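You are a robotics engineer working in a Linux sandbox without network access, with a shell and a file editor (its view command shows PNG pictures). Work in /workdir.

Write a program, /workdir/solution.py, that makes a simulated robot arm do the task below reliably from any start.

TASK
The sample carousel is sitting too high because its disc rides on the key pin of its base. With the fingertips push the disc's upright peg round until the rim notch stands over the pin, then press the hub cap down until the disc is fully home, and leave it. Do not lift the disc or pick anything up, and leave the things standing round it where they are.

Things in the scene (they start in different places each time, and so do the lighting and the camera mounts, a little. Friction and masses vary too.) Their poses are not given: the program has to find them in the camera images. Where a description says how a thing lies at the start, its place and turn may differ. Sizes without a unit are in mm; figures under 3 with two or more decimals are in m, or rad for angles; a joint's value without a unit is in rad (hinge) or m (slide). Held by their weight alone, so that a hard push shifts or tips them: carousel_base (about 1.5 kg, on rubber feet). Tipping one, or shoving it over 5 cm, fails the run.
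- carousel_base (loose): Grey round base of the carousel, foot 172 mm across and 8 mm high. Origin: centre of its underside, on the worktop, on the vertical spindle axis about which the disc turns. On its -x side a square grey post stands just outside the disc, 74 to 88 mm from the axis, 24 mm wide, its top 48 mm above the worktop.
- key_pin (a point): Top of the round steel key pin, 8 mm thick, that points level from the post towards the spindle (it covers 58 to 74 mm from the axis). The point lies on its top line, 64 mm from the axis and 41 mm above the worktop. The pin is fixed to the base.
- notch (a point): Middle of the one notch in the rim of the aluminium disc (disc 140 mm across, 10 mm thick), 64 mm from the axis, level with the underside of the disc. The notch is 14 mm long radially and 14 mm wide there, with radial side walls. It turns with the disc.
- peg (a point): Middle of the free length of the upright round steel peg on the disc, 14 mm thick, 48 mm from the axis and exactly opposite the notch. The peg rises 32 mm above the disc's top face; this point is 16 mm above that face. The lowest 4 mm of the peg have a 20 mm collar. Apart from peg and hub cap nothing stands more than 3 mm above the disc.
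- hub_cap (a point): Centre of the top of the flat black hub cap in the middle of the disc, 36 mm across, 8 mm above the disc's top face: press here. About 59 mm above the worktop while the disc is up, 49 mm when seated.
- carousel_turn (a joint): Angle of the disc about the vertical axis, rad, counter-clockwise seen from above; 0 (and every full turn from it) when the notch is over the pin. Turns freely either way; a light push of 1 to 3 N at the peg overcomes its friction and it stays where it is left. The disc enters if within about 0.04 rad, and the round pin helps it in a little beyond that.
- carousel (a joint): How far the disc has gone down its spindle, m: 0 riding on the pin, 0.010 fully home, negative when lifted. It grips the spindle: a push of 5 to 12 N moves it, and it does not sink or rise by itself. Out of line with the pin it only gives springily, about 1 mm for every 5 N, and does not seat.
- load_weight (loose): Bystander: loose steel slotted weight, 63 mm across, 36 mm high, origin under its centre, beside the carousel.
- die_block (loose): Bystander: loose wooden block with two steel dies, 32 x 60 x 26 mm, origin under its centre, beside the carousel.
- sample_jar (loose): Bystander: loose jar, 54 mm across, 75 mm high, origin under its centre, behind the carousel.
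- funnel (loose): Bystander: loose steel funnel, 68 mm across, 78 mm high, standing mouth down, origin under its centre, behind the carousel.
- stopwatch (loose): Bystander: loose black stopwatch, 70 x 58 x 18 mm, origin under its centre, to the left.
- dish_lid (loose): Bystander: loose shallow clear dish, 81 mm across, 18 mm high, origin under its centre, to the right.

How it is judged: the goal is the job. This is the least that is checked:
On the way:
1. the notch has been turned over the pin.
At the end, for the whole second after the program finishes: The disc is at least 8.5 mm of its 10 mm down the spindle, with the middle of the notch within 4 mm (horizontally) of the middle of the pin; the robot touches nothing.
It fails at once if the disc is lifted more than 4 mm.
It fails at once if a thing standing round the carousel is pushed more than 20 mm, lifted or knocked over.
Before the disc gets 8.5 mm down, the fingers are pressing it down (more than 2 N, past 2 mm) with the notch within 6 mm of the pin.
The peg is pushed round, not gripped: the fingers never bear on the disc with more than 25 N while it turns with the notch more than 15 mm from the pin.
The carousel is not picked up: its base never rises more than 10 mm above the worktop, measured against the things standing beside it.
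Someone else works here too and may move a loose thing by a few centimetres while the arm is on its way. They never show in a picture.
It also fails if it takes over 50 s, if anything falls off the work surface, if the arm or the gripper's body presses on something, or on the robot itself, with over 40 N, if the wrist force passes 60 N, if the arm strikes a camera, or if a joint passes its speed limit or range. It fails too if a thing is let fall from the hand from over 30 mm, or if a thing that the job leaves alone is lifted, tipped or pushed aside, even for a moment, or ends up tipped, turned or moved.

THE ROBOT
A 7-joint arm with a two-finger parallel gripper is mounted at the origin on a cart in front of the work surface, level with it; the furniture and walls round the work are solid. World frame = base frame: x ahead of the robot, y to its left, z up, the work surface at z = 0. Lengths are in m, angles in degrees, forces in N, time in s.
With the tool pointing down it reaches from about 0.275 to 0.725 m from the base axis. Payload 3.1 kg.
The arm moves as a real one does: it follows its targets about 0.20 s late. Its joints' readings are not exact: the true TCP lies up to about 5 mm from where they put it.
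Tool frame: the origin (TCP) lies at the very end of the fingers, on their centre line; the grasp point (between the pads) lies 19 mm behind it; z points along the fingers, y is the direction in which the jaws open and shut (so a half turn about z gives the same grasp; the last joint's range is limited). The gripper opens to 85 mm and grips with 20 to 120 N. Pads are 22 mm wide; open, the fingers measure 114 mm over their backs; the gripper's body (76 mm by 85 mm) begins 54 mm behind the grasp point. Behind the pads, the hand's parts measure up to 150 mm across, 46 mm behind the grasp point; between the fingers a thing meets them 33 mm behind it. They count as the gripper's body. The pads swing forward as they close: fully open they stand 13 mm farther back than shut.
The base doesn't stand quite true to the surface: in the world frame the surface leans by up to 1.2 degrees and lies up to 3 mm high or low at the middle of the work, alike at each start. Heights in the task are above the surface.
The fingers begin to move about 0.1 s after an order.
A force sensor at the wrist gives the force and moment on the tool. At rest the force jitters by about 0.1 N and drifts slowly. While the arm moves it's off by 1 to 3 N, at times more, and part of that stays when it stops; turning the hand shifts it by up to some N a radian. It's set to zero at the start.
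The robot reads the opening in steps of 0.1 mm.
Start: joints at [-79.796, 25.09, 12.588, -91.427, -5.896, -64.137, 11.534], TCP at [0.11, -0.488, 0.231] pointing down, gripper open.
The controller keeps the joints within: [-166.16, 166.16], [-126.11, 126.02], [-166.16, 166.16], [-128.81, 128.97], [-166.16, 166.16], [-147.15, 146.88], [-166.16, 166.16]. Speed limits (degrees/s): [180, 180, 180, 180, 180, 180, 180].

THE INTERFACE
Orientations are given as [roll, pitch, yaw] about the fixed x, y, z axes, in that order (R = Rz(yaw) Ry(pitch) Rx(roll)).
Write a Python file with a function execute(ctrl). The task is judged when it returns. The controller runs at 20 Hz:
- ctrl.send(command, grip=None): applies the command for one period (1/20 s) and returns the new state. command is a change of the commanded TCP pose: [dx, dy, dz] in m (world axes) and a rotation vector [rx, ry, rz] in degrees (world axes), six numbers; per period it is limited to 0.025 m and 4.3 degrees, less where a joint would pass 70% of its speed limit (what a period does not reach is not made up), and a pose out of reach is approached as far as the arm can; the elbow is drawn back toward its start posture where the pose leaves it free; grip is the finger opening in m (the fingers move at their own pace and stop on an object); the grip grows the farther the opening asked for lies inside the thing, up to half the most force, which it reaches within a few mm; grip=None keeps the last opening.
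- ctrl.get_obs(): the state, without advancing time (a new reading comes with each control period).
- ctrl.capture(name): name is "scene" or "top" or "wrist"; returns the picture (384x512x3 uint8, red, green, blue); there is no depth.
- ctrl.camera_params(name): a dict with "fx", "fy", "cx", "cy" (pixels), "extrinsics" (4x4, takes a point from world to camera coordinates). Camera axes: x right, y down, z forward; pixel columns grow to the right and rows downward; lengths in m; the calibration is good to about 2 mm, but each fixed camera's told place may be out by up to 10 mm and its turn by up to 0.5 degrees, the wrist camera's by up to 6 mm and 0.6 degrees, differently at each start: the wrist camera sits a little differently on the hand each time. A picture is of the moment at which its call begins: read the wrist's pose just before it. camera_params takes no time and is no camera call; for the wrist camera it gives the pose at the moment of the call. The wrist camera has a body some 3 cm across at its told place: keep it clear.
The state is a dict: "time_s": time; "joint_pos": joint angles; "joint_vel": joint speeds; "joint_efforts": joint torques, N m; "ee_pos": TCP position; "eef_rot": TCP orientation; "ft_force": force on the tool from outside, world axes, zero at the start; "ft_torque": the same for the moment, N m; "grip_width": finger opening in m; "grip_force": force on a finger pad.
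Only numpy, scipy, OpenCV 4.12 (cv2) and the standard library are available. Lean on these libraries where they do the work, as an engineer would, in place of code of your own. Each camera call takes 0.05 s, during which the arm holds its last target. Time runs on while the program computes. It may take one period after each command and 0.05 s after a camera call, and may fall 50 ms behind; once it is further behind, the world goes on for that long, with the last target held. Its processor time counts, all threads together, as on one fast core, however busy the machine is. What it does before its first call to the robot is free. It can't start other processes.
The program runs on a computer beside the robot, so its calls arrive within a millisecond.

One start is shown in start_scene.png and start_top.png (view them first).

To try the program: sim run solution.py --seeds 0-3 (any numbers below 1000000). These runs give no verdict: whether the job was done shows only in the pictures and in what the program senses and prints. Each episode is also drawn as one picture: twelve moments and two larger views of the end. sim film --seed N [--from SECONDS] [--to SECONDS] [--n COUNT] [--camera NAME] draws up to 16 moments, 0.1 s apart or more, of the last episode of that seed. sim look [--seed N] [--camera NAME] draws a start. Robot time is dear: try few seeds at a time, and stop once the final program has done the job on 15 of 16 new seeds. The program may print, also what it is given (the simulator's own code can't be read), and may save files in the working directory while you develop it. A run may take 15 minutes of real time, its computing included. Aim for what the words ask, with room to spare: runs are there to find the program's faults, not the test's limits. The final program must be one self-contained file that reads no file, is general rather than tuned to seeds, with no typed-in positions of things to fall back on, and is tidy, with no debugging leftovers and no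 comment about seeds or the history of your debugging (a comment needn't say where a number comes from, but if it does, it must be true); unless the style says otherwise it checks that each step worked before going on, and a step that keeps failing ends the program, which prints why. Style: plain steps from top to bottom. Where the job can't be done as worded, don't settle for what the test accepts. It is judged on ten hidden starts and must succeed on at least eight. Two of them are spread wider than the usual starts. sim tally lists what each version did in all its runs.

View /workdir/start_scene.png

View /workdir/start_top.png

```bash
cd /workdir; ls -la; sim --help; sim run --help; sim look --help; sim film --help; python3 -V; nproc
```

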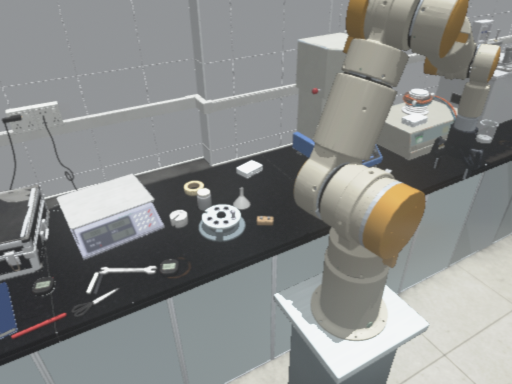

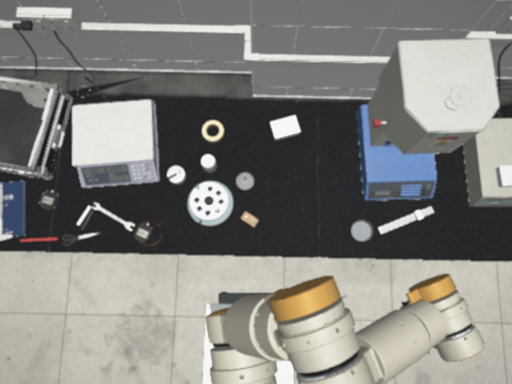

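```text
total 456
drwxr-xr-x  3 agent agent   4096 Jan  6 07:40 .
drwxr-xr-x 23 root  root    4096 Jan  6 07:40 ..
drwxr-xr-x  2 agent agent   4096 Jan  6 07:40 pics
-rw-r--r--  1 agent agent 229192 Jan  1  1970 start_scene.png
-rw-r--r--  1 agent agent 221377 Jan  1  1970 start_top.png
usage: sim [-h] {run,look,film,tally} ...

positional arguments:
  {run,look,film,tally}

options:
  -h, --help            show this help message and exit
usage: sim run [-h] [--seeds SEEDS] [--film] program

positional arguments:
  program

options:
  -h, --help     show this help message and exit
  --seeds SEEDS
  --film
usage: sim look [-h] [--seed SEED] [--camera CAMERA]

options:
  -h, --help       show this help message and exit
  --seed SEED
  --camera CAMERA
usage: sim film [-h] [--seed SEED] [--from START] [--to STOP] [--n N]
                [--camera CAMERA]

options:
  -h, --help       show this help message and exit
  --seed SEED
  --from START
  --to STOP
  --n N
  --camera CAMERA
Python 3.13.15
4
```

```bash
cd /workdir; cat > probe.py <<'E'
import numpy as np, cv2
np.set_printoptions(precision=4,suppress=True)
def execute(ctrl):
    print(ctrl.get_obs())
    for n in ["scene","top","wrist"]:
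        print(n,ctrl.camera_params(n))
        cv2.imwrite(f"p_{n}.png",ctrl.capture(n)[...,::-1])
E
sim run probe.py --seeds 0; for s in 1 2 3; do sim look --seed $s --camera top; done; ls . pics; python3 -c "import cv2,scipy;print(cv2.__version__,scipy.__version__)"
```

```text
seed 0: ran (1.45 s)
  peaks (forces smoothed over 0.04 s; joint_speed as a share of its limit): {'wrist_N': 0.29, 'joint_speed': 0.0}
  printed:
    {'time_s': 0.0, 'joint_pos': array([-79.7886,  25.5095,  12.6419, -91.4422,  -5.8276, -64.1346,
            11.5337]), 'joint_vel': array([-0.4006, -0.1834, -0.3993,  0.0977, -0.1282,  0.074 ,  0.0076]), 'joint_efforts': array([ -0.5996, -62.9578,  -3.4626,  30.8606,  -1.8394,  -0.1224,
             0.0594]), 'ee_pos': array([ 0.1106, -0.4864,  0.2274]), 'eef_rot': array([-179.9019,    0.446 ,  -77.2667]), 'ft_force': array([0., 0., 0.]), 'ft_torque': array([-0.0036, -0.0023, -0.0054]), 'grip_force': 0.0, 'grip_width': 0.085384}
    scene {'fx': 376.4944022813075, 'fy': 376.4944022813075, 'cx': 248.97772416185435, 'cy': 187.65964138147862, 'extrinsics': array([[-0.498 , -0.8668, -0.0263,  0.2452],
           [-0.4631,  0.2914, -0.837 ,  0.3107],
           [ 0.7332, -0.4047, -0.5466,  1.0768],
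           [ 0.    ,  0.    ,  0.    ,  1.    ]])}
    top {'fx': 427.0412586089075, 'fy': 427.0412586089075, 'cx': 258.8969368639273, 'cy': 193.13343358042474, 'extrinsics': array([[-0.006 , -1.    ,  0.0036,  0.0099],
           [-0.9751,  0.005 , -0.2218,  0.5751],
           [ 0.2218, -0.0048, -0.9751,  1.4882],
           [ 0.    ,  0.    ,  0.    ,  1.    ]])}
    wrist {'fx': 323.43001084505175, 'fy': 323.43001084505175, 'cx': 255.2222194731789, 'cy': 190.00450140382546, 'extrinsics': array([[-0.9759, -0.2184, -0.0013,  0.0041],
           [-0.2074,  0.9251,  0.318 ,  0.4315],
           [-0.0682,  0.3106, -0.9481,  0.5339],
           [ 0.    ,  0.    ,  0.    ,  1.    ]])}
1 run
picture: /workdir/pics/look_1.png
picture: /workdir/pics/look_2.png
picture: /workdir/pics/look_3.png
.:
p_scene.png
p_top.png
p_wrist.png
pics
probe.py
start_scene.png
start_top.png

pics:
look_1.png
look_2.png
look_3.png
4.12.0 1.16.1
```

```bash
cd /workdir; python3 -c "
import cv2,numpy as np
ims=[cv2.imread(f) for f in ['p_top.png','pics/look_1.png','pics/look_2.png','pics/look_3.png']]
print([i.shape for i in ims])
ims=[cv2.resize(cv2.resize(i,(512,384))[100:280,120:340],None,fx=3,fy=3,interpolation=cv2.INTER_CUBIC) for i in ims]
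cv2.imwrite('m.png',np.vstack([np.hstack(ims[:2]),np.hstack(ims[2:])]))"
```

View /workdir/m.png

View /workdir/p_wrist.png

```text
[(384, 512, 3), (384, 512, 3), (384, 512, 3), (384, 512, 3)]
```

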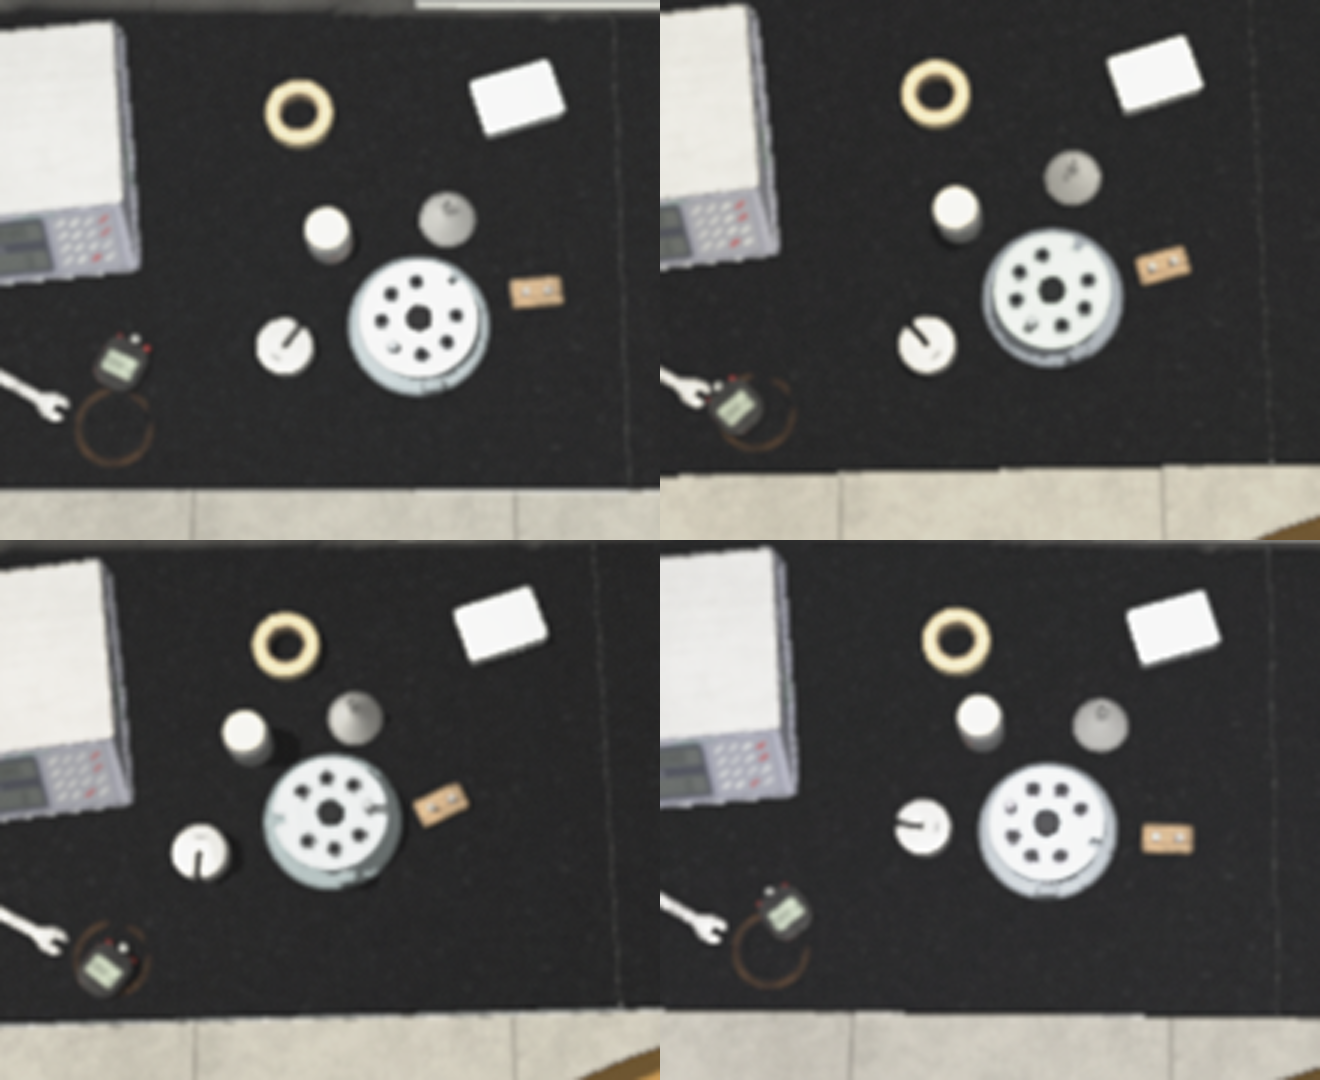

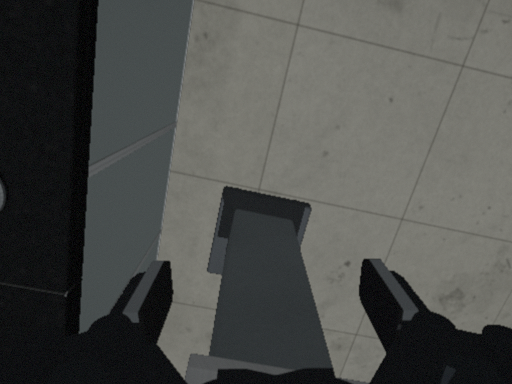

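```bash
cd /workdir; mkdir -p d; cat > probe.py <<'E'
import numpy as np, cv2, pickle, time
from scipy.spatial.transform import Rotation as Rot
np.set_printoptions(precision=4,suppress=True)
def project(cam,P):
    E=np.array(cam['extrinsics']);q=P@E[:3,:3].T+E[:3,3]
    return np.stack([cam['fx']*q[...,0]/q[...,2]+cam['cx'],cam['fy']*q[...,1]/q[...,2]+cam['cy']],-1)
def coarse(img,cam):
    s=0.002
    xs=np.arange(0.2,0.85,s);ys=np.arange(-0.45,0.55,s)
    X,Y=np.meshgrid(xs,ys,indexing='ij')
    uv=project(cam,np.stack([X,Y,X*0+0.053],-1)).astype(np.float32)
    g=cv2.remap(cv2.cvtColor(img,cv2.COLOR_RGB2GRAY),uv[...,0],uv[...,1],cv2.INTER_LINEAR)
    a=np.arange(-50,51)*s;r=np.hypot(*np.meshgrid(a,a))
    T=np.interp(r,[0,.016,.02,.034,.046,.058,.068,.072,.084,.09],[0,0,1,1,.65,1,1,.6,.6,0]).astype(np.float32)
    m=cv2.matchTemplate(g.astype(np.float32),T,cv2.TM_CCOEFF_NORMED)
    i,j=np.unravel_index(m.argmax(),m.shape)
    return np.array([xs[i+50],ys[j+50]]),m.max()
def execute(ctrl):
    o=ctrl.get_obs()
    st=dict(p=np.array(o['ee_pos']),R=Rot.from_euler('xyz',o['eef_rot'],degrees=True))
    data=[]
    def snap(n):
        o=ctrl.get_obs();c=ctrl.camera_params(n);im=ctrl.capture(n);data.append((n,o,c,im));return im,c
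    def move(p,yaw,pitch=0,v=0.3,w=70):
        R=Rot.from_euler('xyz',[180,pitch,yaw],degrees=True)
        d=np.array(p)-st['p'];r=(R*st['R'].inv()).as_rotvec(degrees=True)
        n=int(max(np.linalg.norm(d)/v,np.linalg.norm(r)/w,0.3)*20*1.5)
        s=np.linspace(0,1,n+1);s=s*s*(3-2*s)
        for k in np.diff(s): ctrl.send(np.r_[d*k,r*k],grip=0.0)
        st['p']=np.array(p);st['R']=R
        for k in range(12):
            o=ctrl.send(np.zeros(6))
            if k in(3,7): print('   ',o['ee_pos']-st['p'])
        print(o['time_s'],o['ee_pos']-st['p'],o['eef_rot'],o['joint_pos'],o['ft_force'],o['grip_width'])
    c,sc=coarse(*snap('top'));print(c,sc);snap('scene')
    move([c[0]-0.05,c[1],0.17],0);snap('wrist');snap('top');snap('scene')
    move([c[0]-0.06,c[1],0.11],0);snap('wrist')
    move([c[0]-0.10,c[1],0.12],0,18);snap('wrist')
    move([c[0]-0.02,c[1]-0.04,0.12],90);snap('wrist');snap('scene')
    move([c[0]+0.02,c[1]-0.03,0.12],135);snap('wrist')
    move([c[0]-0.04,c[1],0.12],0)
    move([c[0]-0.02,c[1]+0.04,0.12],-90);snap('wrist')
    pickle.dump(data,open(f'd/probe_{int(c[0]*1000)}_{int(c[1]*1000)}.pkl','wb'))
E
sim run probe.py --seeds 0,2; ls d pics
```

```text
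seed 0: ran (17.65 s)
  peaks (forces smoothed over 0.04 s; joint_speed as a share of its limit): {'wrist_N': 1.66, 'joint_speed': 0.38}
  printed:
    [0.526 0.006] 0.9156601
        [-0.0014 -0.0022  0.004 ]
        [-0.0004 -0.0023  0.0041]
    3.75 [-0.0006 -0.0017  0.0039] [179.8532  -0.4618  -0.0022] [ -10.7114   23.1612   24.2212 -106.8317  -12.1111  -52.0546   19.2308] [-5.7247 -2.8527 -0.4501] 0.0
        [-0.0002 -0.0005  0.0071]
        [ 0.     -0.0018  0.005 ]
    4.95 [-0.0029 -0.0019  0.0033] [179.8014  -0.2322   0.0384] [  -4.975    29.2431   16.7975 -110.3019  -12.5366  -41.9969   19.1213] [-5.9471 -2.7125 -0.3334] 0.0
        [0.0036 0.0002 0.0009]
        [0.0002 0.0002 0.0032]
    6.05 [-0.0002 -0.001   0.0038] [179.9555  17.456   -0.0044] [ -6.9705  36.4098  20.1548 -95.7237  -9.1988 -67.2581  16.1782] [-5.6083 -2.9624  1.4493] 0.0
        [-0.0035  0.0002  0.0014]
        [-0.002  -0.0028  0.0029]
    8.65 [-0.0006 -0.0018  0.0047] [179.8533  -0.3962  89.9426] [ -16.2026   30.8883   25.4502 -104.3432  -16.665   -48.3122  -72.6888] [-3.0671 -9.9143 -0.4623] 0.0
        [-0.0001  0.0008  0.0039]
        [ 0.     -0.0021  0.0041]
    10.3 [-0.0004 -0.0014  0.0039] [179.8633  -0.403  134.9629] [ -16.5695   34.9545   28.8498  -96.9687  -19.6403  -53.3517 -115.1461] [ 0.8265 -9.6359 -0.0058] 0.0
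        [-0.0014  0.0005  0.0019]
        [-0.0009  0.0005  0.0032]
    13.8 [-0.0008 -0.0009  0.0037] [179.9114  -0.419   -0.0106] [  9.4691  36.5155  -3.5929 -96.0589   2.7316 -47.1057   4.7681] [-5.8137 -3.02   -0.03  ] 0.0
        [ 0.0004 -0.0011  0.0038]
        [-0.0002 -0.0008  0.0032]
    16.3 [-0.0017 -0.0014  0.0038] [179.7316  -0.4632 -90.0137] [ 16.6971  41.1171  -8.4966 -88.4989   6.6337 -51.2333  96.1153] [ 1.1297 -0.472  -0.1793] 0.0
seed 2: ran (18.2 s)
  peaks (forces smoothed over 0.04 s; joint_speed as a share of its limit): {'wrist_N': 1.64, 'joint_speed': 0.38}
  printed:
    [0.572 0.106] 0.8889207
        [-0.0012 -0.0022  0.0041]
        [-0.0004 -0.002   0.0041]
    4.3 [-0.0005 -0.0016  0.0039] [179.8624  -0.4691  -0.0018] [ -1.0616  29.202   26.8615 -96.5912 -15.5232 -57.4902  31.2176] [-0.3184  1.1514  0.0155] 0.0
        [-0.0006 -0.0006  0.007 ]
        [ 0.0002 -0.0018  0.0051]
    5.5 [-0.0026 -0.0023  0.0032] [179.7629  -0.2594   0.0408] [   4.0681   34.3291   19.8046 -100.0964  -15.3144  -48.0515   30.9536] [-1.0914  1.2479 -0.2249] 0.0
        [0.0033 0.0004 0.0006]
        [-0.0002  0.0002  0.0032]
    6.6 [-0.0004  0.0001  0.0038] [-179.9936   17.4652    0.1155] [  0.5937  41.6789  25.0066 -84.3359 -10.2641 -73.6816  26.4264] [-0.638   1.2393 -0.4559] 0.0
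        [-0.0027 -0.0009  0.0013]
        [-0.0024 -0.0032  0.0024]
    9.2 [-0.0009 -0.0018  0.0043] [179.9054  -0.405   89.9517] [ -6.9311  35.6966  28.5677 -95.4016 -19.7721 -53.8027 -61.08  ] [-2.1795  1.376  -0.2241] 0.0
        [-0.      0.0013  0.0049]
        [ 0.0003 -0.0021  0.0045]
    10.85 [-0.0004 -0.0013  0.004 ] [179.8543  -0.4059 134.9604] [  -7.6324   40.3388   32.1481  -86.7065  -22.9946  -59.7399 -104.8832] [-2.2908  0.3037  0.0539] 0.0
        [-0.0018  0.0007  0.0015]
        [-0.0012  0.0007  0.0031]
    14.35 [-0.0008 -0.0009  0.0037] [179.9101  -0.4204  -0.0085] [ 16.6598  40.9741   0.6345 -85.9099  -0.7863 -52.7451  17.6427] [-0.5047  1.4741  0.0337] 0.0
        [ 0.     -0.0007  0.0043]
        [-0.0004 -0.0008  0.0027]
    16.85 [-0.0013 -0.0015  0.0037] [179.7896  -0.4861 -90.0189] [ 21.8816  45.9072  -2.7238 -76.6989   1.8567 -57.8039 109.0271] [-0.1667 -0.4581  0.1414] 0.0
seed 0 drawn, picture: /workdir/pics/film_3_0.png
seed 2 drawn, picture: /workdir/pics/film_3_2.png
2 run
d:
probe_526_6.pkl
probe_572_106.pkl

pics:
film_3_0.png
film_3_2.png
look_1.png
look_2.png
look_3.png
```

```bash
cd /workdir; cat > show.py <<'E'
import pickle,sys,cv2,numpy as np
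d=pickle.load(open(sys.argv[1],'rb'))
ims=[x[3][...,::-1] for x in d if x[0]=='wrist']
while len(ims)%3: ims.append(ims[0]*0)
cv2.imwrite(sys.argv[2],np.vstack([np.hstack(ims[i:i+3]) for i in range(0,len(ims),3)]))
E
python3 show.py d/probe_526_6.pkl m.png; python3 show.py d/probe_572_106.pkl m2.png
```

View /workdir/m.png

View /workdir/m2.png

View /workdir/pics/film_3_0.png

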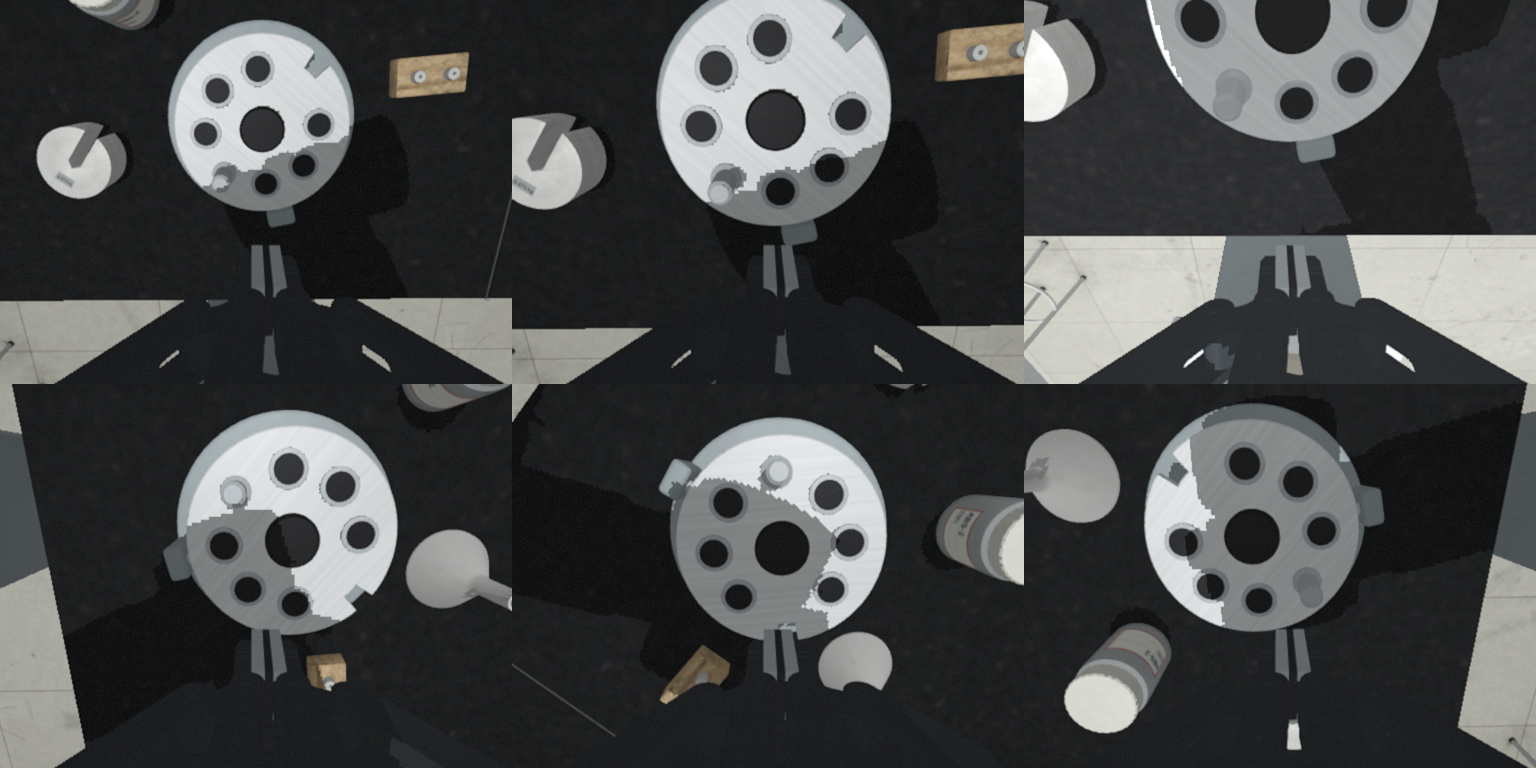

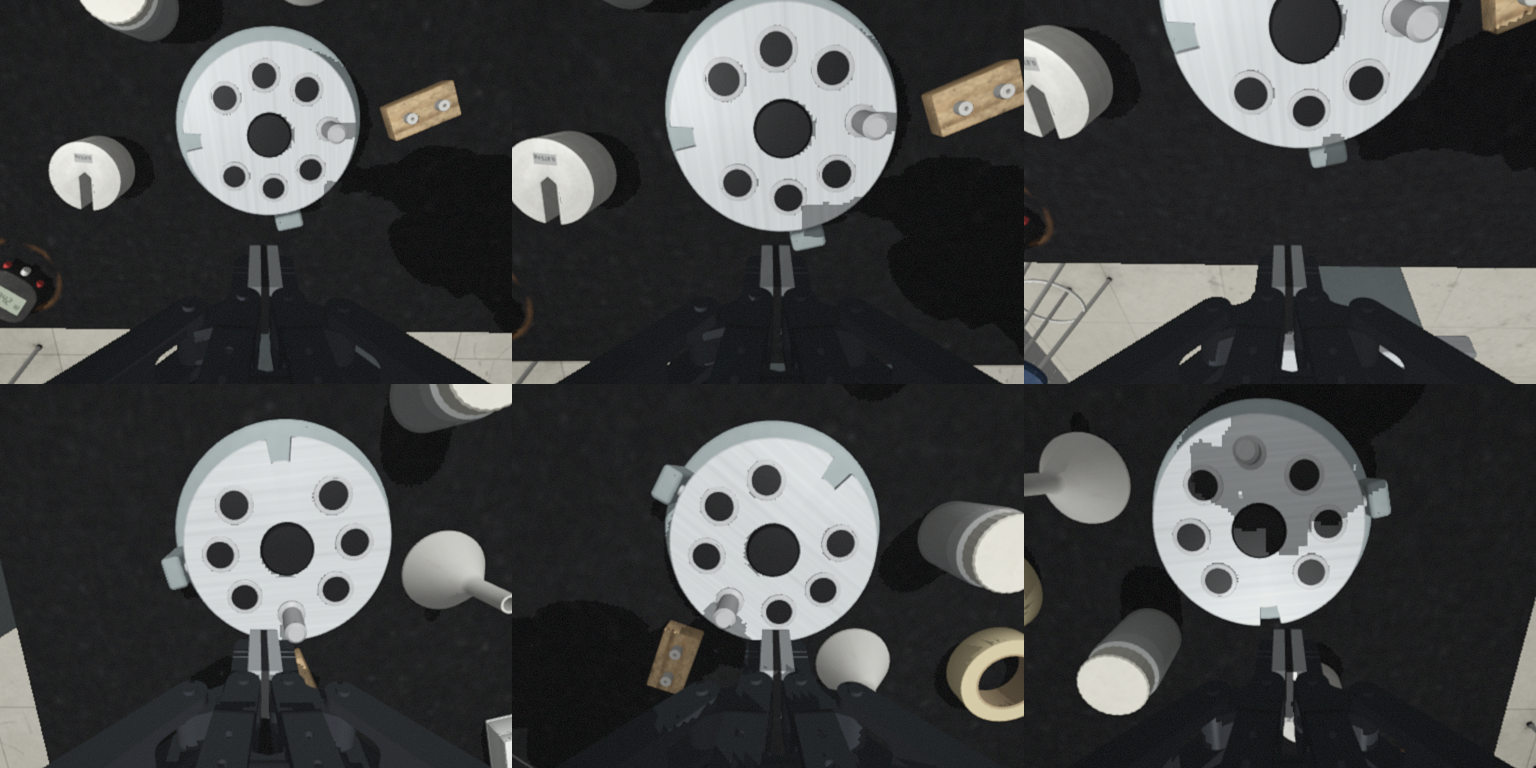

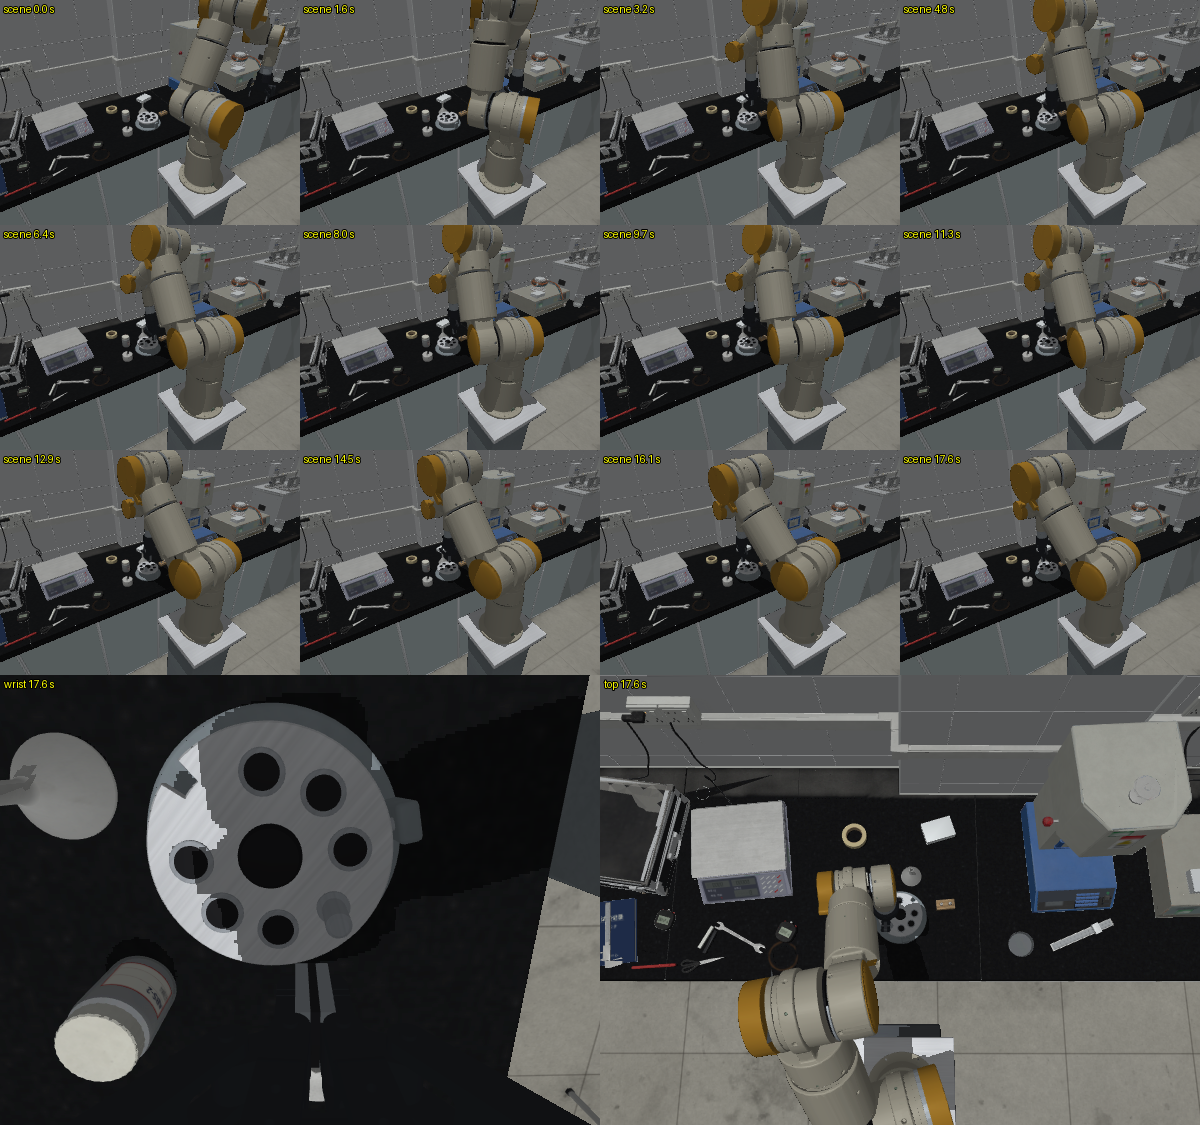

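```bash
cd /workdir; cat > t1.py <<'E'
import pickle,sys,cv2,numpy as np
from probe import project
out=[]
for f,c in (('d/probe_526_6.pkl',(.526,.006)),('d/probe_572_106.pkl',(.572,.106))):
    d=[x for x in pickle.load(open(f,'rb')) if x[0]=='wrist']
    row=[]
    for k in (1,3,5):
        n,o,cam,im=d[k]
        a=np.arange(-260,260)*0.0004
        X,Y=np.meshgrid(c[0]-a,c[1]-a,indexing='ij')
        uv=project(cam,np.stack([X,Y,X*0+0.051],-1)).astype(np.float32)
        row.append(cv2.remap(im[...,::-1],uv[...,0],uv[...,1],cv2.INTER_CUBIC))
    out.append(np.hstack(row))
cv2.imwrite('m.png',np.vstack(out))
E
python3 t1.py
```

View /workdir/m.png

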